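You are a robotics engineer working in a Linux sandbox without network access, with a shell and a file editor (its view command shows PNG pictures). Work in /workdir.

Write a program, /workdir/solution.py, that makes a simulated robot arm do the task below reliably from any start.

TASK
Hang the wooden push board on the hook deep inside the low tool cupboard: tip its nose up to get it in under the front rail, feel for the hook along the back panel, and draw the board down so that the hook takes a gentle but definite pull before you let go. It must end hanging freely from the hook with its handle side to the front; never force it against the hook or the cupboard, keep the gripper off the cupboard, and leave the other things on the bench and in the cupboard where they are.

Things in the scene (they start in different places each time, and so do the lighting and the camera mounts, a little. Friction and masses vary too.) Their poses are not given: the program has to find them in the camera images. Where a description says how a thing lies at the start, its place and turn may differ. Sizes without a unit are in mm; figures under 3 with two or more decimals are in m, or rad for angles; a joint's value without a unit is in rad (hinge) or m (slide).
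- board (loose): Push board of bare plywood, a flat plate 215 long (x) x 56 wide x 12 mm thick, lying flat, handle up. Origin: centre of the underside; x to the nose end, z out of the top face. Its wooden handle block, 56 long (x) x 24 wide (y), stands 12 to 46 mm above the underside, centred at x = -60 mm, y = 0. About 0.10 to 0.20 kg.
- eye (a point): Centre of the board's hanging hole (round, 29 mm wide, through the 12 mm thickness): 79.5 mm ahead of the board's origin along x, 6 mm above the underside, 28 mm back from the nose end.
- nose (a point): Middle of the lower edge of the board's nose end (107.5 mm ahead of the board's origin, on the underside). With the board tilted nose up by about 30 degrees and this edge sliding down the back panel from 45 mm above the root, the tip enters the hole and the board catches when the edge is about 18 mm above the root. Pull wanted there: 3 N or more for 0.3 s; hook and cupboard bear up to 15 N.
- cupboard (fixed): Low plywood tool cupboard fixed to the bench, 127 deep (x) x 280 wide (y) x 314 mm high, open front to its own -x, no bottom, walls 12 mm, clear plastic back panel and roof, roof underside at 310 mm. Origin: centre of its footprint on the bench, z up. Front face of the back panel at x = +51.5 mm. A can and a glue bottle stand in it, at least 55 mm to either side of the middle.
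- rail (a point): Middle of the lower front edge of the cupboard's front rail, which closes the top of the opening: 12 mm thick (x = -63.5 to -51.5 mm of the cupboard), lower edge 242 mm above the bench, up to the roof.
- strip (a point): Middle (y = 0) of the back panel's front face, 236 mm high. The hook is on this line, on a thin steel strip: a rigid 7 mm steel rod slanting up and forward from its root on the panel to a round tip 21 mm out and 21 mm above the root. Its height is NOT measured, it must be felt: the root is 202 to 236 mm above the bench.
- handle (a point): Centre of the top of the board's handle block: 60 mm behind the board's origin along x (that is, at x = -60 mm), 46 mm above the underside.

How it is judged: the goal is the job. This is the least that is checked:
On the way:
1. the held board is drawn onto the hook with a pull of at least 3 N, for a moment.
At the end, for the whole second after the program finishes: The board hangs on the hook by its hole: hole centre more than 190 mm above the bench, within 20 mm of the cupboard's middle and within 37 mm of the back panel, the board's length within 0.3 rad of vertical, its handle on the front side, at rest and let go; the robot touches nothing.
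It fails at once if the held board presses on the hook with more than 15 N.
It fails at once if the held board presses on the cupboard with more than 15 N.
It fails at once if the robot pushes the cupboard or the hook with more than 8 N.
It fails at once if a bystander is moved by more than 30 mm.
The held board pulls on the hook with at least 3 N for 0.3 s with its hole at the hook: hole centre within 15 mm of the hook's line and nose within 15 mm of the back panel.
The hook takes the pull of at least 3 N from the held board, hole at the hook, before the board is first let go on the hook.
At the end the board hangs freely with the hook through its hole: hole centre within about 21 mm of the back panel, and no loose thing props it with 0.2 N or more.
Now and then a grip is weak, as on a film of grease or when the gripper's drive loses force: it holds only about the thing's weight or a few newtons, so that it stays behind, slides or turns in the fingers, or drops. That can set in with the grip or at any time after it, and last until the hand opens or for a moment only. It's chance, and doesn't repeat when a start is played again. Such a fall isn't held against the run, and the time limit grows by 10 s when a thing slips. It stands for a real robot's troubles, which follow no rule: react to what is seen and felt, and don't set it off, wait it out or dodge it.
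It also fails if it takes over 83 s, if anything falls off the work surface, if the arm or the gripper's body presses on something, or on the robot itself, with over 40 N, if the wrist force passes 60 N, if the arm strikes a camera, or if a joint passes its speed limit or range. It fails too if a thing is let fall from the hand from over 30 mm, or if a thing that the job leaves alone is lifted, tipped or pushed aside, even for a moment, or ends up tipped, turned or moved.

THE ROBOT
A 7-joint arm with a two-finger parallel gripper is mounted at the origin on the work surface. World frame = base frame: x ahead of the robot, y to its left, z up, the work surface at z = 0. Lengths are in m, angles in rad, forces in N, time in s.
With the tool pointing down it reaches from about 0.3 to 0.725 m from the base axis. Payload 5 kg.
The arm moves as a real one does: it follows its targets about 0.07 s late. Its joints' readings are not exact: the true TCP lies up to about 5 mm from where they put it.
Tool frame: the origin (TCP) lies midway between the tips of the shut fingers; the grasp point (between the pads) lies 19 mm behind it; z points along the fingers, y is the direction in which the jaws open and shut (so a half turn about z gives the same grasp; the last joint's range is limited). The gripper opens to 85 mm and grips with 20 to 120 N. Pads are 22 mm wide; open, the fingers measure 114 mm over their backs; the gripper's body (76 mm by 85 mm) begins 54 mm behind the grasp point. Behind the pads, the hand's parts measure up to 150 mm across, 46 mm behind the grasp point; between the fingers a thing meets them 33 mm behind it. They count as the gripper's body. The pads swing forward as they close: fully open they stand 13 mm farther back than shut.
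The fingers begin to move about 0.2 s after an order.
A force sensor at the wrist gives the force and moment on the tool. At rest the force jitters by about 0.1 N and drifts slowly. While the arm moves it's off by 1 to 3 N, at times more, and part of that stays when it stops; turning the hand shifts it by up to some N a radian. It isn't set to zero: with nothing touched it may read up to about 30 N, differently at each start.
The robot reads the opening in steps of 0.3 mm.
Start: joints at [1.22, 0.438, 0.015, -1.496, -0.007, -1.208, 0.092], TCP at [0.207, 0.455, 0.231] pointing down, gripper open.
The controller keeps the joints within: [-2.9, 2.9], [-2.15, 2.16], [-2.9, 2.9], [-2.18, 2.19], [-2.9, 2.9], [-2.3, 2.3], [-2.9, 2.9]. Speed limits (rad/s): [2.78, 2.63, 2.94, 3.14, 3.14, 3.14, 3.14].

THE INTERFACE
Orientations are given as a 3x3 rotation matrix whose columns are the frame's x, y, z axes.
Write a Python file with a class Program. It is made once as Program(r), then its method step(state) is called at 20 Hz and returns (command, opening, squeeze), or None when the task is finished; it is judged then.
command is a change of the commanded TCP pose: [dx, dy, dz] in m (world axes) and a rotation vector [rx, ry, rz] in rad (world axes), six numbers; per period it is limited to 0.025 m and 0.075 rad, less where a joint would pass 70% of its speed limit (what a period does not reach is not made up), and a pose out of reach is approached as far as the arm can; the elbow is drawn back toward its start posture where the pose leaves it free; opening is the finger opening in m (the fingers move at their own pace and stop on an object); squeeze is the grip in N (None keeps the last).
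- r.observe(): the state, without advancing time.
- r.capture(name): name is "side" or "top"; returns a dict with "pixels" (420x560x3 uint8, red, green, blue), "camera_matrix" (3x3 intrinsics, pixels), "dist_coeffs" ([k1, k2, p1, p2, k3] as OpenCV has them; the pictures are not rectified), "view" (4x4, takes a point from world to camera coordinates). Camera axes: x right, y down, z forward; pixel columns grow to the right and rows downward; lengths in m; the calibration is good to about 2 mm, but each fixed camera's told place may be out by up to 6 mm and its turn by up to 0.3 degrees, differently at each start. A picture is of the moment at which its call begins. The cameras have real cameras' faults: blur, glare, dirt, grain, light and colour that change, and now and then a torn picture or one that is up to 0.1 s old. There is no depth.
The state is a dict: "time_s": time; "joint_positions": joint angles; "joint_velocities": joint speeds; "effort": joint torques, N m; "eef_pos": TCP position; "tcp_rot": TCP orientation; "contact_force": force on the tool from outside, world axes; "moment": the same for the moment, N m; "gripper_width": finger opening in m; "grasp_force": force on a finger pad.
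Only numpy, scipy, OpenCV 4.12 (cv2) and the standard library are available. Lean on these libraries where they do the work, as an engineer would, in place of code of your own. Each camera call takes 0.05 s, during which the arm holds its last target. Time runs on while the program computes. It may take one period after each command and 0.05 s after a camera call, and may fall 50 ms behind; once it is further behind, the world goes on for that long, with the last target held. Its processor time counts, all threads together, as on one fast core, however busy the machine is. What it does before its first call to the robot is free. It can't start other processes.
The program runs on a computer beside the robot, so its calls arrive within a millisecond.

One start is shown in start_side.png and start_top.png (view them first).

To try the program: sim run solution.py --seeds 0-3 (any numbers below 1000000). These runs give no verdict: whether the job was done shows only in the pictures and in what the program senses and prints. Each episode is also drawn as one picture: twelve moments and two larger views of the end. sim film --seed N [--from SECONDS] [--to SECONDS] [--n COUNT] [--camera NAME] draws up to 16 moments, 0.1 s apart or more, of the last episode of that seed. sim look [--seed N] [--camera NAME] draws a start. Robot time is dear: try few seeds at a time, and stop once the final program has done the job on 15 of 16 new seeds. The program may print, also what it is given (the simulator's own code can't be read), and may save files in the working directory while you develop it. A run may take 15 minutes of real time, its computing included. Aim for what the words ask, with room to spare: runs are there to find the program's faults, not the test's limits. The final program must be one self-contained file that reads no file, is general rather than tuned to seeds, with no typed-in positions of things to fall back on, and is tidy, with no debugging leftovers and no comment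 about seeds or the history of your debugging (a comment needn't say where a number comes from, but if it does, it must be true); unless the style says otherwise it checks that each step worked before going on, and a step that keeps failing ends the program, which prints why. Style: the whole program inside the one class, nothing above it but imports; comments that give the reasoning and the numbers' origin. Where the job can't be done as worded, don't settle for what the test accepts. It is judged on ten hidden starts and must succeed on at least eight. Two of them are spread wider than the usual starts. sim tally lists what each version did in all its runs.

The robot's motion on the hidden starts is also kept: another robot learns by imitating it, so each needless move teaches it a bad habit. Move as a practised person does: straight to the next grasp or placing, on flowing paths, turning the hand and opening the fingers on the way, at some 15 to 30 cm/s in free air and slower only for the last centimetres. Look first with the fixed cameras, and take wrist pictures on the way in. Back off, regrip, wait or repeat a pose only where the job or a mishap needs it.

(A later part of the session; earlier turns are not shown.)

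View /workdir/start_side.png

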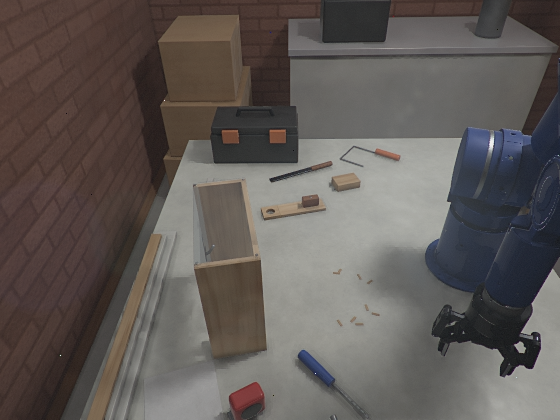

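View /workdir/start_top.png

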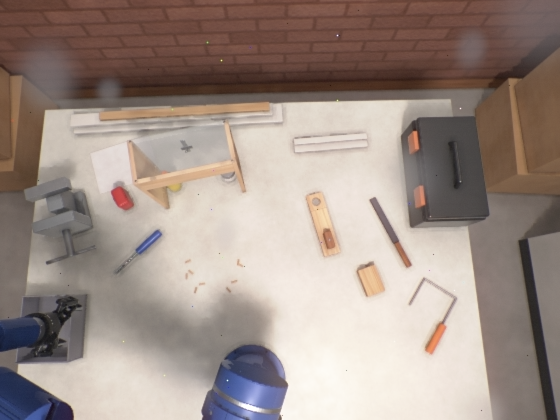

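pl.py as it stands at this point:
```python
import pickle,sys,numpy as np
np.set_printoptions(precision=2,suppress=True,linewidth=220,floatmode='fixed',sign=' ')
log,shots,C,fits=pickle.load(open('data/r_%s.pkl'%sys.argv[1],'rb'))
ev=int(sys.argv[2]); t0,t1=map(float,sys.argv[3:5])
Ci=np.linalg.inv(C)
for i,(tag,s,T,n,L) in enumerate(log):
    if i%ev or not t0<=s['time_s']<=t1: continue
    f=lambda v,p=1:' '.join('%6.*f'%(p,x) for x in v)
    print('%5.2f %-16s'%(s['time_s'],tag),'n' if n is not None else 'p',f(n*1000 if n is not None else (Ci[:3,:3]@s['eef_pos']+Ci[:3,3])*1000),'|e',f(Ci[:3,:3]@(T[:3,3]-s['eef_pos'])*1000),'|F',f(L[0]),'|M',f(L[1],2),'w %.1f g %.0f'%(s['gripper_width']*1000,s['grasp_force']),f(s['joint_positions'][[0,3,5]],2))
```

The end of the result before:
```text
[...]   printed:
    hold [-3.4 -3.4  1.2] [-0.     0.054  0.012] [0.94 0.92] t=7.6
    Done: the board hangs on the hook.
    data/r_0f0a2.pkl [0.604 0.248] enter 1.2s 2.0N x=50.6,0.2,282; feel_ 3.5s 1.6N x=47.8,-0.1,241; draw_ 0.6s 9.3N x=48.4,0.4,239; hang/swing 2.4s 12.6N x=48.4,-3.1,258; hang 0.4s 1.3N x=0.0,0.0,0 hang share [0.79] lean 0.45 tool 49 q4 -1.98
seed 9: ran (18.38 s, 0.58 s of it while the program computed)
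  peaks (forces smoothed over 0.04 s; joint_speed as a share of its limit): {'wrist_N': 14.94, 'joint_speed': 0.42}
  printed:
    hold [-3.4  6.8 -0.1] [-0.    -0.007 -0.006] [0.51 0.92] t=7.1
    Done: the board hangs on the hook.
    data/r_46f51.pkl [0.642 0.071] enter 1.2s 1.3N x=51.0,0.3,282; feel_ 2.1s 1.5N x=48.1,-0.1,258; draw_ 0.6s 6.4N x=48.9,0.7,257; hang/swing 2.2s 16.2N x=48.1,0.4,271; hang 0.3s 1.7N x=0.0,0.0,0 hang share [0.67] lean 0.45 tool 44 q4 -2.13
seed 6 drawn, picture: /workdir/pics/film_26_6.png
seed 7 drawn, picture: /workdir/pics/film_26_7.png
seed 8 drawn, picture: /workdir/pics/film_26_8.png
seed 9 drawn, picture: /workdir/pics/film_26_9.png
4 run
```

```bash
cd /workdir; python3 pl.py 4a3fb 1 13.2 15.6 | cut -c1-170; echo; python3 pl.py 46f51 1 12.3 16| cut -c1-170; python3 pl.py 0f0a2 1 14.3 16.3| cut -c1-170; sim tally | tail -2
```

```text
13.22 feel_            n   48.4    0.4  249.4 |e   -0.2   -0.4   -1.8 |F    0.3    0.3   -0.1 |M   0.00  -0.00   0.01 w 21.6 g 117   0.44  -1.59  -0.87
13.27 feel_            n   48.4    0.5  248.8 |e   -0.1   -0.5   -1.8 |F   -0.1   -0.1   -0.1 |M  -0.01  -0.00   0.01 w 21.6 g 117   0.44  -1.59  -0.87
13.32 feel_            n   48.4    0.6  248.2 |e   -0.1   -0.5   -1.8 |F    0.1   -0.4   -0.3 |M   0.00  -0.01   0.00 w 21.6 g 117   0.44  -1.59  -0.87
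13.37 draw_            n   48.5    0.7  247.7 |e   -0.3   -0.6   -1.6 |F    1.1   -0.9    1.4 |M  -0.08  -0.37  -0.11 w 21.6 g 117   0.44  -1.59  -0.87
13.42 draw_            n   48.7    0.8  247.3 |e   -0.5   -0.8   -1.6 |F    1.6   -0.7    2.0 |M  -0.08  -0.61  -0.14 w 21.6 g 117   0.44  -1.59  -0.86
13.47 draw_            n   48.8    0.6  247.0 |e   -0.7   -0.5   -1.6 |F    2.0    0.1    2.2 |M   0.00  -0.64   0.03 w 21.6 g 117   0.44  -1.59  -0.86
13.52 draw_            n   49.0    0.3  246.8 |e   -0.8   -0.3   -1.6 |F    2.5    0.7    2.2 |M   0.05  -0.73   0.10 w 21.6 g 117   0.44  -1.59  -0.86
13.57 draw_            n   49.0    0.1  246.6 |e   -0.9   -0.1   -1.0 |F    3.1    0.5    3.4 |M   0.06  -0.93   0.15 w 21.6 g 117   0.44  -1.59  -0.86
13.62 draw_            n   49.1    0.2  246.4 |e   -1.0   -0.2   -0.3 |F    4.4    0.2    4.0 |M   0.02  -1.23   0.07 w 21.6 g 117   0.44  -1.59  -0.86
13.67 draw_            n   49.1    0.2  246.3 |e   -1.0   -0.2   -0.2 |F    4.5    0.0    4.4 |M  -0.01  -1.27   0.05 w 21.6 g 117   0.44  -1.59  -0.86
13.72 draw_            n   49.1    0.2  246.3 |e   -1.0   -0.2   -0.2 |F    4.6   -0.2    4.4 |M  -0.00  -1.28   0.05 w 21.6 g 117   0.44  -1.59  -0.86
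13.77 draw_            n   49.1    0.2  246.3 |e   -1.0   -0.2   -0.2 |F    4.5    0.1    4.4 |M  -0.00  -1.29   0.05 w 21.6 g 117   0.44  -1.59  -0.86
13.82 draw_            n   49.1    0.2  246.3 |e   -1.0   -0.2   -0.2 |F    4.5    0.1    4.5 |M  -0.00  -1.29   0.05 w 21.6 g 117   0.44  -1.59  -0.86
13.87 draw_            n   49.1    0.2  246.3 |e   -1.0   -0.2   -0.2 |F    4.7   -0.1    4.4 |M  -0.01  -1.28   0.05 w 21.6 g 117   0.44  -1.59  -0.86
13.92 draw_            n   49.1    0.2  246.3 |e   -1.0   -0.3    0.4 |F    6.8   -0.4    5.4 |M  -0.04  -1.74  -0.01 w 21.6 g 117   0.44  -1.59  -0.86
13.97 hang/swing       n   49.1    0.2  246.3 |e   -0.9   -0.3    0.4 |F    7.3   -0.5    5.5 |M  -0.05  -1.82  -0.01 w 21.6 g 117   0.44  -1.59  -0.86
14.02 hang/swing       n   49.1    0.2  246.3 |e   -0.9   -0.3    0.4 |F    7.2   -0.5    5.5 |M  -0.05  -1.81  -0.01 w 21.6 g 117   0.44  -1.59  -0.86
14.07 hang/swing       n   49.1    0.2  246.3 |e   -0.8   -0.3    0.3 |F    7.3   -0.4    5.5 |M  -0.05  -1.81  -0.01 w 21.6 g 117   0.44  -1.59  -0.86
14.12 hang/swing       n   49.0    0.3  246.3 |e   -0.6   -0.4    0.3 |F    8.0   -0.8    6.2 |M  -0.09  -1.97  -0.04 w 21.6 g 117   0.45  -1.59  -0.86
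14.17 hang/swing       n   49.0    0.4  246.4 |e   -0.4   -0.6    0.1 |F   10.2   -1.0    6.9 |M  -0.12  -2.33  -0.11 w 21.6 g 118   0.45  -1.59  -0.86
14.22 hang/swing       n   49.0    0.4  246.5 |e   -0.2   -0.7    0.0 |F    7.5   -0.6    5.7 |M  -0.10  -1.79  -0.12 w 21.6 g 117   0.45  -1.59  -0.86
14.27 hang/swing       n   49.0    0.4  246.5 |e   -0.1   -0.8    0.2 |F    9.6   -0.9    6.4 |M  -0.10  -2.24  -0.08 w 21.6 g 117   0.45  -1.59  -0.85
14.32 hang/swing       n   49.0    0.4  246.4 |e   -0.0   -1.0    0.6 |F   11.7   -0.4    8.0 |M  -0.11  -2.70  -0.07 w 21.6 g 118   0.45  -1.60  -0.85
14.37 hang/swing       n   49.0    0.4  246.3 |e    0.1   -1.3    1.0 |F   13.7   -1.1    9.5 |M  -0.14  -3.09  -0.10 w 21.6 g 118   0.45  -1.60  -0.84
14.42 hang/swing       n   49.0    0.4  246.3 |e    0.2   -1.5    1.5 |F   13.6   -0.6    9.5 |M  -0.14  -3.24  -0.14 w 21.6 g 118   0.46  -1.61  -0.83
14.47 hang/swing       n   49.1    0.3  246.3 |e    1.1   -1.4    2.6 |F   14.4   -0.6    9.9 |M  -0.11  -3.32  -0.05 w 21.6 g 118   0.46  -1.61  -0.82
14.52 hang/swing       n   49.0    0.3  246.5 |e    2.1   -1.3    3.7 |F   14.2   -0.2   10.1 |M  -0.08  -3.28  -0.01 w 21.6 g 118   0.47  -1.62  -0.81
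14.57 hang/swing       n   48.8    0.2  247.0 |e    3.4   -1.1    4.3 |F   11.4   -0.1    7.5 |M  -0.03  -2.51   0.06 w 21.6 g 117   0.47  -1.63  -0.80
14.62 hang/swing       n   48.6    0.1  247.7 |e    4.6   -1.0    4.5 |F    6.2    0.6    3.7 |M   0.04  -1.28   0.14 w 21.6 g 117   0.48  -1.63  -0.79
14.67 hang/swing       n   48.3   -0.0  248.5 |e    5.4   -0.9    3.2 |F    1.3   -0.3    0.8 |M   0.02  -0.17   0.05 w 21.6 g 117   0.48  -1.64  -0.77
14.72 hang/swing       n   48.2   -0.1  249.4 |e    5.9   -0.9    1.4 |F    0.1   -0.1    0.2 |M  -0.00   0.09   0.02 w 21.6 g 117   0.49  -1.65  -0.76
14.77 hang/swing       n   48.6    0.2  250.6 |e    5.8   -1.2   -0.2 |F   -0.2    0.3    0.3 |M   0.03   0.05   0.06 w 21.6 g 117   0.50  -1.66  -0.73
14.82 hang/swing       n   48.7    0.2  251.6 |e    5.9   -1.4   -1.5 |F   -0.3    0.1    0.2 |M   0.03   0.08   0.05 w 21.6 g 117   0.51  -1.68  -0.70
14.87 hang/swing       n   48.6    0.0  252.7 |e    6.4   -1.3   -2.9 |F   -0.5   -0.2    0.1 |M   0.03   0.14   0.05 w 21.6 g 117   0.52  -1.69  -0.67
14.92 hang/swing       n   48.5   -0.1  254.5 |e    6.7   -1.3   -4.5 |F   -0.9   -0.1    0.1 |M   0.04   0.14   0.08 w 21.6 g 117   0.54  -1.71  -0.64
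14.97 hang/swing       n   48.6   -0.2  256.6 |e    6.7   -1.5   -6.2 |F   -0.6   -0.3    0.3 |M   0.03   0.15   0.09 w 21.6 g 117   0.56  -1.73  -0.60
15.02 hang/swing       n   48.6   -0.2  258.3 |e    6.6   -1.7   -7.2 |F   -0.6    0.1    0.9 |M   0.05   0.14   0.12 w 21.6 g 117   0.57  -1.75  -0.55
15.07 hang/swing       n   48.5   -0.3  259.1 |e    6.7   -1.6   -7.6 |F    0.3   -0.1    0.9 |M   0.05   0.19   0.12 w 21.6 g 117   0.60  -1.77  -0.51
15.12 hang/swing       n   48.2   -0.5  259.3 |e    7.1   -1.4   -7.4 |F    0.3    0.2    0.6 |M   0.04   0.22   0.14 w 21.6 g 117   0.62  -1.79  -0.47
15.17 hang/swing       n   48.0   -0.6  259.5 |e    7.4   -1.3   -7.2 |F   -0.2    0.3    0.1 |M   0.03   0.25   0.15 w 21.6 g 117   0.64  -1.81  -0.42
15.22 hang/swing       n   47.9   -0.7  259.6 |e    7.8   -1.2   -6.9 |F    0.5    0.4   -0.0 |M   0.05   0.26   0.17 w 21.6 g 117   0.67  -1.82  -0.38
15.27 hang/swing       n   47.8   -0.7  259.8 |e    8.1   -1.2   -6.7 |F    0.0    0.3   -0.5 |M   0.07   0.28   0.18 w 21.6 g 117   0.69  -1.84  -0.33
15.32 hang/swing       n   47.8   -0.8  260.1 |e    8.3   -1.1   -6.6 |F   -0.1    0.1    0.1 |M   0.06   0.30   0.21 w 21.6 g 117   0.72  -1.85  -0.29
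15.37 hang/swing       n   48.0   -0.9  260.5 |e    8.3   -1.0   -6.6 |F   -0.1    0.3    0.2 |M   0.06   0.32   0.22 w 21.6 g 117   0.75  -1.86  -0.24
15.42 hang/swing       n   48.3   -0.4  261.2 |e    8.0   -0.8   -6.7 |F   -0.1    0.6    0.3 |M   0.06   0.35   0.22 w 21.6 g 117   0.77  -1.87  -0.20
15.47 hang/swing       n   48.7    0.1  261.7 |e    7.6   -0.7   -6.7 |F   -0.5    0.2   -0.1 |M   0.07   0.33   0.25 w 21.6 g 117   0.80  -1.88  -0.16
15.52 hang/swing       n   48.7   -0.1  261.9 |e    7.5   -0.4   -6.3 |F   -0.2   -0.6    0.7 |M   0.06   0.36   0.26 w 21.6 g 117   0.82  -1.89  -0.11
15.57 hang/swing       n   48.7   -0.4  261.8 |e    7.4   -0.1   -5.7 |F   -0.7    0.5   -0.2 |M   0.07   0.38   0.27 w 21.6 g 117   0.85  -1.89  -0.07

12.33 feel_            n   48.1    1.1  264.0 |e   -0.3   -0.9   -2.0 |F    0.4    0.3    0.1 |M  -0.00   0.00  -0.00 w 21.9 g 116   0.22  -1.64  -0.86
12.38 feel_            n   48.1    1.1  263.4 |e   -0.3   -0.8   -2.0 |F    0.3    0.3    0.1 |M  -0.00  -0.00  -0.00 w 21.9 g 116   0.22  -1.64  -0.86
12.43 feel_            n   48.1    1.0  262.8 |e   -0.2   -0.8   -2.0 |F   -0.1    0.2    0.2 |M   0.02   0.00   0.01 w 21.9 g 116   0.22  -1.64  -0.86
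12.48 feel_            n   48.1    0.7  262.1 |e   -0.2   -0.6   -1.9 |F   -0.4    0.3    0.0 |M   0.00   0.00   0.01 w 21.9 g 116   0.22  -1.64  -0.86
12.53 feel_            n   48.1    0.3  261.5 |e   -0.2   -0.3   -1.9 |F   -0.0   -0.3   -0.0 |M   0.00   0.00  -0.00 w 21.9 g 116   0.22  -1.64  -0.86
12.58 feel_            n   48.1   -0.0  260.9 |e   -0.2    0.0   -1.9 |F    0.3   -0.1    0.1 |M   0.00   0.01   0.00 w 21.9 g 116   0.22  -1.64  -0.86
12.63 feel_            n   48.1   -0.2  260.3 |e   -0.2    0.2   -1.9 |F    0.2    0.0   -0.1 |M   0.00   0.01  -0.00 w 21.9 g 116   0.22  -1.65  -0.85
12.68 feel_            n   48.1   -0.4  259.7 |e   -0.2    0.3   -1.9 |F    0.1   -0.1    0.1 |M   0.00   0.01  -0.00 w 21.9 g 116   0.22  -1.65  -0.85
12.73 feel_            n   48.1   -0.4  259.1 |e   -0.2    0.3   -1.9 |F   -0.0   -0.6   -0.0 |M  -0.02   0.00  -0.00 w 21.9 g 116   0.22  -1.65  -0.85
12.78 feel_            n   48.1   -0.1  258.5 |e   -0.2    0.1   -1.9 |F   -0.1   -0.3   -0.2 |M  -0.01  -0.02  -0.00 w 21.9 g 116   0.22  -1.65  -0.85
12.83 draw_            n   48.3    0.4  258.0 |e   -0.4   -0.3   -1.6 |F    0.7   -0.5    0.7 |M  -0.03  -0.28  -0.05 w 21.9 g 116   0.22  -1.65  -0.85
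12.88 draw_            n   48.5    0.7  257.5 |e   -0.7   -0.6   -1.6 |F    1.8   -0.6    1.8 |M  -0.04  -0.49  -0.07 w 21.9 g 116   0.22  -1.65  -0.85
12.93 draw_            n   48.6    0.7  257.2 |e   -0.9   -0.6   -1.6 |F    2.1   -0.8    2.8 |M  -0.05  -0.67  -0.06 w 21.9 g 116   0.22  -1.65  -0.84
12.98 draw_            n   48.8    0.7  257.0 |e   -1.0   -0.6   -1.4 |F    2.3   -0.3    3.3 |M  -0.03  -0.80  -0.02 w 21.9 g 117   0.22  -1.65  -0.84
13.03 draw_            n   48.8    0.7  256.7 |e   -1.1   -0.6   -0.7 |F    3.3   -0.2    3.8 |M  -0.03  -1.04  -0.03 w 21.9 g 117   0.22  -1.65  -0.84
13.08 draw_            n   48.9    0.7  256.6 |e   -1.2   -0.6   -0.2 |F    4.4   -0.2    4.6 |M  -0.04  -1.29  -0.03 w 21.9 g 117   0.22  -1.65  -0.84
13.13 draw_            n   48.9    0.7  256.5 |e   -1.2   -0.6   -0.2 |F    4.1   -0.3    4.7 |M  -0.03  -1.26  -0.03 w 21.9 g 117   0.22  -1.65  -0.84
13.18 draw_            n   48.9    0.7  256.6 |e   -1.2   -0.6   -0.2 |F    4.3   -0.3    4.7 |M  -0.04  -1.25  -0.03 w 21.9 g 117   0.22  -1.65  -0.84
13.23 draw_            n   48.9    0.7  256.5 |e   -1.1   -0.6   -0.2 |F    4.1   -0.3    4.6 |M  -0.03  -1.25  -0.03 w 21.9 g 117   0.22  -1.65  -0.84
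13.28 draw_            n   48.9    0.7  256.6 |e   -1.2   -0.6   -0.2 |F    4.2   -0.3    4.7 |M  -0.04  -1.24  -0.03 w 21.9 g 117   0.22  -1.65  -0.84
13.33 draw_            n   48.9    0.7  256.6 |e   -1.2   -0.6   -0.2 |F    4.1   -0.4    4.5 |M  -0.03  -1.25  -0.04 w 21.9 g 117   0.22  -1.65  -0.84
13.38 hang/swing       n   48.9    0.7  256.5 |e   -1.1   -0.6   -0.3 |F    4.1   -0.1    4.4 |M  -0.01  -1.24  -0.02 w 21.9 g 117   0.22  -1.65  -0.84
13.43 hang/swing       n   48.9    0.5  256.5 |e   -1.1   -0.5   -0.3 |F    3.9    0.7    4.5 |M   0.07  -1.23   0.12 w 21.9 g 116   0.22  -1.65  -0.84
13.48 hang/swing       n   48.9    0.3  256.5 |e   -1.0   -0.3   -0.3 |F    4.1    1.5    4.3 |M   0.14  -1.24   0.23 w 21.9 g 116   0.22  -1.65  -0.84
13.53 hang/swing       n   48.9    0.2  256.5 |e   -0.8   -0.2   -0.4 |F    6.8    0.8    5.5 |M   0.08  -1.71   0.15 w 21.9 g 116   0.22  -1.65  -0.84
13.58 hang/swing       n   48.8    0.2  256.4 |e   -0.6   -0.2   -0.4 |F   11.3    0.8    7.7 |M   0.06  -2.64   0.13 w 21.9 g 116   0.22  -1.65  -0.84
13.63 hang/swing       n   48.9    0.2  256.3 |e   -0.5   -0.2   -0.1 |F   10.1    0.6    7.7 |M   0.07  -2.44   0.11 w 21.9 g 116   0.22  -1.65  -0.84
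13.68 hang/swing       n   49.0    0.2  256.0 |e   -0.5   -0.2    0.3 |F   10.7    0.7    8.5 |M   0.07  -2.65   0.13 w 21.9 g 117   0.22  -1.66  -0.83
13.73 hang/swing       n   49.1    0.2  255.7 |e   -0.5   -0.2    0.9 |F   11.3    0.7    9.7 |M   0.07  -2.92   0.15 w 21.9 g 117   0.22  -1.66  -0.83
13.78 hang/swing       n   49.3    0.2  255.3 |e   -0.5   -0.2    1.6 |F   11.5    0.9   11.3 |M   0.08  -3.19   0.15 w 21.9 g 117   0.22  -1.66  -0.82
13.83 hang/swing       n   49.5    0.1  255.0 |e   -0.5   -0.2    2.3 |F   11.2    1.0   11.6 |M   0.09  -3.20   0.16 w 21.9 g 117   0.22  -1.67  -0.81
13.88 hang/swing       n   49.5    0.1  255.1 |e    0.3   -0.1    3.5 |F   10.1    0.6   11.5 |M   0.03  -3.03   0.10 w 21.9 g 117   0.22  -1.67  -0.80
13.93 hang/swing       n   49.4    0.6  255.4 |e    1.3   -0.7    4.4 |F    9.3   -1.4    9.9 |M  -0.14  -2.79  -0.19 w 21.9 g 118   0.22  -1.68  -0.79
13.98 hang/swing       n   49.1    0.9  256.1 |e    2.5   -1.1    5.0 |F    7.0   -2.0    7.7 |M  -0.21  -2.03  -0.33 w 21.9 g 118   0.22  -1.69  -0.78
14.03 hang/swing       n   48.7    0.8  257.1 |e    3.4   -0.9    4.7 |F    2.9   -0.4    3.9 |M  -0.08  -0.90  -0.13 w 21.9 g 117   0.23  -1.70  -0.77
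14.08 hang/swing       n   48.5    0.4  258.3 |e    4.2   -0.4    3.7 |F   -0.4    0.5    0.4 |M  -0.00   0.08  -0.01 w 21.9 g 116   0.23  -1.70  -0.76
14.13 hang/swing       n   48.5   -0.1  259.8 |e    4.6    0.0    1.6 |F   -0.2    0.2    0.5 |M  -0.01   0.07  -0.00 w 21.9 g 116   0.23  -1.71  -0.74
14.18 hang/swing       n   48.7   -0.3  261.2 |e    4.7    0.2   -0.3 |F   -0.1    0.1    0.3 |M  -0.01   0.06  -0.01 w 21.9 g 116   0.23  -1.73  -0.71
14.23 hang/swing       n   48.7   -0.3  262.2 |e    4.9    0.1   -1.6 |F   -0.6   -0.3    0.5 |M  -0.00   0.08  -0.00 w 21.9 g 116   0.24  -1.74  -0.68
14.28 hang/swing       n   48.6   -0.1  262.3 |e    5.5   -0.0   -2.2 |F   -0.0    0.2   -0.1 |M  -0.00   0.10  -0.00 w 21.9 g 116   0.24  -1.76  -0.65
14.33 hang/swing       n   48.3   -0.0  262.0 |e    6.3   -0.1   -2.1 |F    0.1    0.1    0.4 |M  -0.01   0.13  -0.00 w 21.9 g 116   0.25  -1.78  -0.61
14.38 hang/swing       n   48.2    0.1  261.9 |e    6.9   -0.2   -1.9 |F    0.3   -0.3   -0.6 |M  -0.01   0.16   0.00 w 21.9 g 116   0.25  -1.80  -0.57
14.43 hang/swing       n   48.0    0.2  262.2 |e    7.2   -0.3   -1.9 |F    0.5   -0.1    0.4 |M  -0.01   0.18   0.00 w 21.9 g 116   0.26  -1.82  -0.53
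14.48 hang/swing       n   47.8    0.3  263.1 |e    7.4   -0.4   -2.2 |F   -0.1    0.3   -0.2 |M  -0.01   0.21   0.00 w 21.9 g 116   0.27  -1.84  -0.49
14.53 hang/swing       n   47.7    0.4  264.4 |e    7.5   -0.5   -3.0 |F    0.8    0.5   -0.4 |M  -0.01   0.24   0.01 w 21.9 g 116   0.27  -1.86  -0.44
14.58 hang/swing       n   47.7    0.5  266.5 |e    7.4   -0.7   -4.2 |F    0.0   -0.4    0.3 |M  -0.02   0.25   0.00 w 21.9 g 116   0.28  -1.88  -0.40
14.63 hang/swing       n   47.8    0.6  268.5 |e    7.2   -0.8   -5.6 |F    0.1    0.1    0.6 |M  -0.02   0.25   0.00 w 21.9 g 116   0.28  -1.90  -0.35
14.68 hang/swing       n   48.0    0.8  269.9 |e    7.1   -1.0   -6.4 |F   -0.3   -0.1    0.4 |M  -0.02   0.28   0.00 w 21.9 g 116   0.29  -1.92  -0.31
14.73 hang/swing       n   48.0    0.9  270.6 |e    7.2   -1.1   -6.6 |F   -0.0    0.3   -0.1 |M  -0.03   0.31   0.01 w 21.9 g 116   0.29  -1.94  -0.26
14.78 hang/swing       n   48.1    1.0  270.8 |e    7.4   -1.2   -6.4 |F    0.2    0.2   -0.0 |M  -0.03   0.33  -0.00 w 21.9 g 116   0.29  -1.96  -0.22
14.83 hang/swing       n   48.2    1.1  270.7 |e    7.5   -1.3   -5.9 |F   -0.2   -0.4    0.8 |M  -0.02   0.36   0.01 w 21.9 g 116   0.29  -1.97  -0.17
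14.88 hang/swing       n   48.3    0.8  270.7 |e    7.5   -1.0   -5.4 |F   -0.1    0.3    0.5 |M  -0.01   0.37   0.01 w 21.9 g 116   0.30  -1.99  -0.13
14.93 hang/swing       n   48.2   -0.0  270.8 |e    7.6   -0.2   -5.0 |F    0.6    0.1    0.1 |M  -0.02   0.40   0.01 w 21.9 g 116   0.30  -2.00  -0.08
14.98 hang/swing       n   47.9   -1.0  271.0 |e    7.8    0.9   -4.7 |F    0.6    0.4   -0.1 |M  -0.04   0.42  -0.00 w 21.9 g 116   0.30  -2.02  -0.04
15.03 hang/swing       n   47.7   -1.5  271.2 |e    8.0    1.5   -4.5 |F    0.6    0.5   -0.3 |M  -0.04   0.44  -0.01 w 21.9 g 116   0.29  -2.03   0.00
15.08 hang/swing       n   47.7   -1.4  271.4 |e    7.8    1.5   -4.2 |F   -0.2    1.0   -0.9 |M  -0.05   0.45  -0.01 w 21.9 g 116   0.29  -2.05   0.04
15.13 hang/swing       n   47.8   -0.8  271.4 |e    7.3    1.0   -3.8 |F    0.2    0.3    0.7 |M  -0.03   0.46  -0.01 w 21.9 g 116   0.29  -2.06   0.08
15.18 hang/swing       n   48.0   -0.1  271.4 |e    6.7    0.3   -3.3 |F    0.0    0.2    0.3 |M  -0.03   0.48   0.01 w 21.9 g 116   0.28  -2.07   0.11
15.23 hang/swing       n   48.2    0.5  271.4 |e    6.2   -0.2   -2.9 |F   -0.5    0.4   -0.5 |M  -0.04   0.49   0.01 w 21.9 g 116   0.27  -2.08   0.15
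15.28 hang/swing       n   48.2    0.7  271.3 |e    5.8   -0.5   -2.4 |F    0.5    0.2   -0.6 |M  -0.04   0.50   0.00 w 21.9 g 116   0.27  -2.09   0.18
15.33 hang/swing       n   48.2    0.7  271.3 |e    5.4   -0.5   -2.0 |F   -0.4   -0.1   -0.5 |M  -0.05   0.51   0.00 w 21.9 g 116   0.26  -2.10   0.21
15.38 hang/swing       n   48.1    0.6  271.2 |e    5.1   -0.5   -1.6 |F   -0.3   -0.2   -0.8 |M  -0.04   0.53   0.01 w 21.9 g 116   0.25  -2.10   0.23
15.43 hang/swing       n   48.1    0.5  271.2 |e    4.6   -0.4   -1.3 |F   -0.2   -0.2   -0.6 |M  -0.04   0.54  -0.01 w 21.9 g 116   0.25  -2.11   0.26
15.48 hang/swing       n   48.1    0.4  271.1 |e    4.2   -0.4   -0.9 |F   -0.3   -0.2    0.1 |M  -0.05   0.54   0.00 w 21.9 g 116   0.24  -2.12   0.28
15.53 hang/swing       n   48.1    0.4  271.1 |e    3.7   -0.4   -0.6 |F   -0.2    0.1   -0.1 |M  -0.05   0.55   0.00 w 21.9 g 116   0.24  -2.12   0.29
15.58 hang/swing       n   48.1    0.4  271.0 |e    3.2   -0.4   -0.2 |F   -0.3    0.3    0.1 |M  -0.04   0.57   0.00 w 21.9 g 116   0.24  -2.13   0.31
15.63 hang             p  -34.5   -6.5  117.1 |e    2.1   -0.3    0.1 |F   -0.1   -0.1    0.4 |M  -0.05   0.57  -0.00 w 21.9 g 116   0.23  -2.13   0.32
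15.68 hang             p  -33.7   -6.5  116.8 |e    1.3   -0.3    0.4 |F    0.3    0.2    0.1 |M  -0.05   0.53  -0.01 w 21.9 g 116   0.23  -2.13   0.33
15.73 hang             p  -33.5   -6.4  116.3 |e    1.1   -0.4    0.9 |F    0.0    0.2   -0.3 |M  -0.04   0.59   0.00 w 21.9 g 116   0.23  -2.13   0.33
15.78 hang             p  -33.4   -6.4  116.2 |e    1.1   -0.4    0.9 |F   -0.1    0.4    0.0 |M  -0.04   0.57   0.01 w 21.9 g 116   0.23  -2.13   0.34
15.83 hang             p  -33.3   -6.5  116.3 |e    1.0   -0.3    0.9 |F   -0.2    0.2    0.3 |M  -0.05   0.58   0.01 w 21.9 g 116   0.23  -2.13   0.34
15.88 hang             p  -33.2   -6.6  116.5 |e    0.8   -0.2    0.7 |F    0.1    0.1    1.6 |M  -0.05   0.33  -0.01 w 27.7 g 0   0.23  -2.13   0.34
15.93 hang/glide       p  -33.0   -6.6  116.7 |e   -0.3   -0.2    1.1 |F    0.1    0.2    1.4 |M  -0.04   0.34   0.00 w 35.2 g 0   0.23  -2.13   0.34
15.98 hang/glide       p  -33.0   -6.7  116.7 |e   -2.2   -0.1    2.3 |F    0.1    0.3    1.5 |M  -0.05   0.34  -0.01 w 42.7 g 0   0.23  -2.13   0.34
14.30 feel_            n   47.7    1.0  244.0 |e   -0.1   -0.8   -1.8 |F    0.1   -0.1    0.3 |M   0.00   0.00   0.00 w 21.6 g 120   0.66  -1.69  -0.74
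14.35 feel_            n   47.7    1.1  243.4 |e   -0.1   -0.9   -1.8 |F   -0.1    0.3    0.1 |M   0.02   0.01   0.01 w 21.6 g 120   0.66  -1.69  -0.74
14.40 feel_            n   47.7    0.8  242.8 |e   -0.1   -0.7   -1.8 |F    0.3   -0.1   -0.1 |M   0.00   0.00   0.01 w 21.6 g 120   0.66  -1.69  -0.74
14.45 feel_            n   47.8    0.4  242.3 |e   -0.2   -0.3   -1.9 |F    0.3   -0.2    0.2 |M  -0.01   0.00  -0.01 w 21.6 g 120   0.66  -1.69  -0.73
14.50 feel_            n   47.8    0.0  241.8 |e   -0.3    0.0   -1.9 |F    0.2   -0.1    0.0 |M  -0.01  -0.00  -0.00 w 21.6 g 120   0.66  -1.69  -0.73
14.55 feel_            n   47.8   -0.1  241.2 |e   -0.3    0.1   -2.0 |F   -0.2    0.1    0.1 |M  -0.01  -0.01  -0.00 w 21.6 g 120   0.66  -1.69  -0.73
14.60 draw_            n   47.9   -0.1  240.6 |e   -0.4    0.0   -1.6 |F    1.0   -0.1    1.1 |M  -0.02  -0.29  -0.03 w 21.6 g 120   0.66  -1.69  -0.73
14.65 draw_            n   48.1    0.1  240.2 |e   -0.6   -0.1   -1.6 |F    1.7   -0.3    1.7 |M  -0.03  -0.52  -0.06 w 21.6 g 120   0.66  -1.69  -0.73
14.70 draw_            n   48.2    0.2  239.9 |e   -0.8   -0.2   -1.6 |F    2.3   -0.6    2.6 |M  -0.04  -0.74  -0.06 w 21.6 g 120   0.66  -1.69  -0.73
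14.75 draw_            n   48.3    0.2  239.7 |e   -0.9   -0.3   -1.6 |F    2.7   -0.5    2.6 |M  -0.05  -0.84  -0.06 w 21.6 g 120   0.66  -1.69  -0.72
14.80 draw_            n   48.4    0.3  239.5 |e   -1.0   -0.3   -0.6 |F    3.5   -0.6    3.6 |M  -0.07  -1.06  -0.10 w 21.6 g 120   0.66  -1.69  -0.72
14.85 draw_            n   48.5    0.3  239.3 |e   -1.1   -0.3   -0.2 |F    4.5   -0.7    4.2 |M  -0.08  -1.40  -0.12 w 21.6 g 120   0.66  -1.69  -0.72
14.90 draw_            n   48.5    0.3  239.3 |e   -1.1   -0.4   -0.2 |F    4.4   -0.6    4.4 |M  -0.08  -1.36  -0.12 w 21.6 g 120   0.66  -1.69  -0.72
14.95 draw_            n   48.5    0.3  239.3 |e   -1.1   -0.4   -0.2 |F    4.3   -0.8    4.3 |M  -0.08  -1.36  -0.12 w 21.6 g 120   0.66  -1.69  -0.72
15.00 draw_            n   48.5    0.3  239.3 |e   -1.1   -0.3   -0.2 |F    4.4   -1.0    4.4 |M  -0.08  -1.36  -0.12 w 21.6 g 120   0.66  -1.69  -0.72
15.05 draw_            n   48.5    0.3  239.3 |e   -1.1   -0.4   -0.2 |F    4.5   -0.8    4.5 |M  -0.09  -1.36  -0.12 w 21.6 g 120   0.66  -1.69  -0.72
15.10 draw_            n   48.4    0.4  239.2 |e   -1.0   -0.5    0.5 |F    7.2   -1.0    5.8 |M  -0.09  -1.92  -0.15 w 21.6 g 120   0.66  -1.69  -0.72
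15.15 draw_            n   48.4    0.4  239.2 |e   -1.0   -0.5    0.5 |F    7.1   -1.1    5.9 |M  -0.10  -1.88  -0.15 w 21.6 g 120   0.66  -1.69  -0.72
15.20 hang/swing       n   48.4    0.4  239.2 |e   -1.0   -0.5    0.5 |F    6.9   -1.1    5.9 |M  -0.10  -1.86  -0.15 w 21.6 g 120   0.66  -1.69  -0.72
15.25 hang/swing       n   48.4    0.4  239.2 |e   -0.9   -0.5    0.5 |F    6.8   -1.2    5.7 |M  -0.10  -1.86  -0.15 w 21.6 g 120   0.66  -1.69  -0.72
15.30 hang/swing       n   48.4    0.4  239.2 |e   -0.8   -0.5    0.4 |F    7.0   -1.0    5.8 |M  -0.10  -1.88  -0.16 w 21.6 g 120   0.66  -1.69  -0.72
15.35 hang/swing       n   48.4    0.3  239.3 |e   -0.7   -0.4    0.2 |F    6.7   -0.1    5.4 |M  -0.03  -1.76  -0.03 w 21.6 g 120   0.66  -1.69  -0.72
15.40 hang/swing       n   48.3    0.3  239.5 |e   -0.4   -0.4    0.0 |F    6.9   -0.1    4.9 |M  -0.03  -1.76  -0.02 w 21.6 g 120   0.67  -1.69  -0.72
15.45 hang/swing       n   48.2    0.3  239.7 |e   -0.2   -0.4   -0.1 |F    6.0    0.1    4.5 |M   0.00  -1.53   0.01 w 21.6 g 120   0.67  -1.70  -0.72
15.50 hang/swing       n   48.2    0.3  239.8 |e   -0.1   -0.7    0.0 |F    8.2   -0.6    5.5 |M  -0.08  -1.89  -0.11 w 21.6 g 120   0.67  -1.70  -0.72
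15.55 hang/swing       n   48.1    0.3  239.9 |e    0.1   -0.9    0.2 |F    9.9   -0.5    6.0 |M  -0.10  -2.17  -0.14 w 21.6 g 120   0.67  -1.70  -0.71
15.60 hang/swing       n   48.0    0.3  240.0 |e    0.3   -1.2    0.5 |F   11.0   -0.8    6.0 |M  -0.10  -2.36  -0.13 w 21.6 g 120   0.67  -1.70  -0.70
15.65 hang/swing       n   47.9    0.3  240.2 |e    0.6   -1.4    0.7 |F   11.1   -0.4    5.6 |M  -0.07  -2.22  -0.10 w 21.6 g 120   0.68  -1.71  -0.69
15.70 hang/swing       n   47.8    0.2  240.6 |e    1.8   -1.3    1.4 |F   11.0   -0.6    5.1 |M  -0.03  -2.09  -0.02 w 21.6 g 120   0.68  -1.71  -0.68
15.75 hang/swing       n   47.6    0.2  241.0 |e    3.0   -1.3    2.0 |F   10.9   -0.4    4.0 |M  -0.00  -1.86  -0.00 w 21.6 g 120   0.69  -1.72  -0.67
15.80 hang/swing       n   47.3    0.1  241.4 |e    3.9   -1.1    2.4 |F    5.0    0.2    3.2 |M   0.05  -1.06   0.12 w 21.6 g 120   0.70  -1.73  -0.66
15.85 hang/swing       n   47.1   -0.1  242.0 |e    4.5   -0.9    2.4 |F    0.3   -0.8    0.3 |M   0.02   0.00   0.02 w 21.6 g 120   0.70  -1.73  -0.65
15.90 hang/swing       n   47.2   -0.2  243.2 |e    4.8   -0.9    0.9 |F    0.3   -0.6    0.1 |M  -0.01   0.06   0.00 w 21.6 g 120   0.71  -1.74  -0.63
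15.95 hang/swing       n   47.4   -0.1  244.9 |e    4.8   -1.0   -1.2 |F    0.2   -0.4    0.0 |M  -0.01   0.06  -0.00 w 21.6 g 120   0.72  -1.75  -0.61
16.00 hang/swing       n   47.7    0.0  247.0 |e    4.7   -1.3   -3.5 |F    0.1   -0.3   -0.5 |M  -0.00   0.08   0.00 w 21.6 g 120   0.73  -1.76  -0.59
16.05 hang/swing       n   47.8    0.1  249.1 |e    4.7   -1.6   -5.8 |F   -0.2   -0.0    0.2 |M   0.00   0.07   0.00 w 21.6 g 120   0.74  -1.78  -0.56
16.10 hang/swing       n   47.8    0.0  250.5 |e    5.0   -1.7   -7.3 |F   -0.8    0.4   -0.1 |M  -0.01   0.09   0.00 w 21.6 g 120   0.76  -1.79  -0.52
16.15 hang/swing       n   47.8   -0.1  251.2 |e    5.4   -1.7   -8.0 |F    0.1    0.0   -0.1 |M  -0.01   0.11   0.00 w 21.6 g 120   0.78  -1.81  -0.49
16.20 hang/swing       n   47.7   -0.2  251.4 |e    5.8   -1.7   -8.0 |F    0.2   -0.0   -0.4 |M  -0.01   0.14   0.01 w 21.6 g 120   0.80  -1.83  -0.45
16.25 hang/swing       n   47.6   -0.2  251.4 |e    6.1   -1.7   -7.8 |F   -0.2   -0.1    0.4 |M   0.01   0.14   0.01 w 21.6 g 120   0.82  -1.84  -0.40
16.30 hang/swing       n   47.3   -0.4  251.5 |e    6.5   -1.5   -7.4 |F   -0.7    0.0   -0.1 |M  -0.00   0.17   0.01 w 21.6 g 120   0.85  -1.86  -0.36
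version 5, dev.py: 4 runs, on seeds 6-9; peak wrist force 17 N, highest fall 5 mm, largest shift of a thing to be left alone 0 mm
The program as it stands hasn't run.
```

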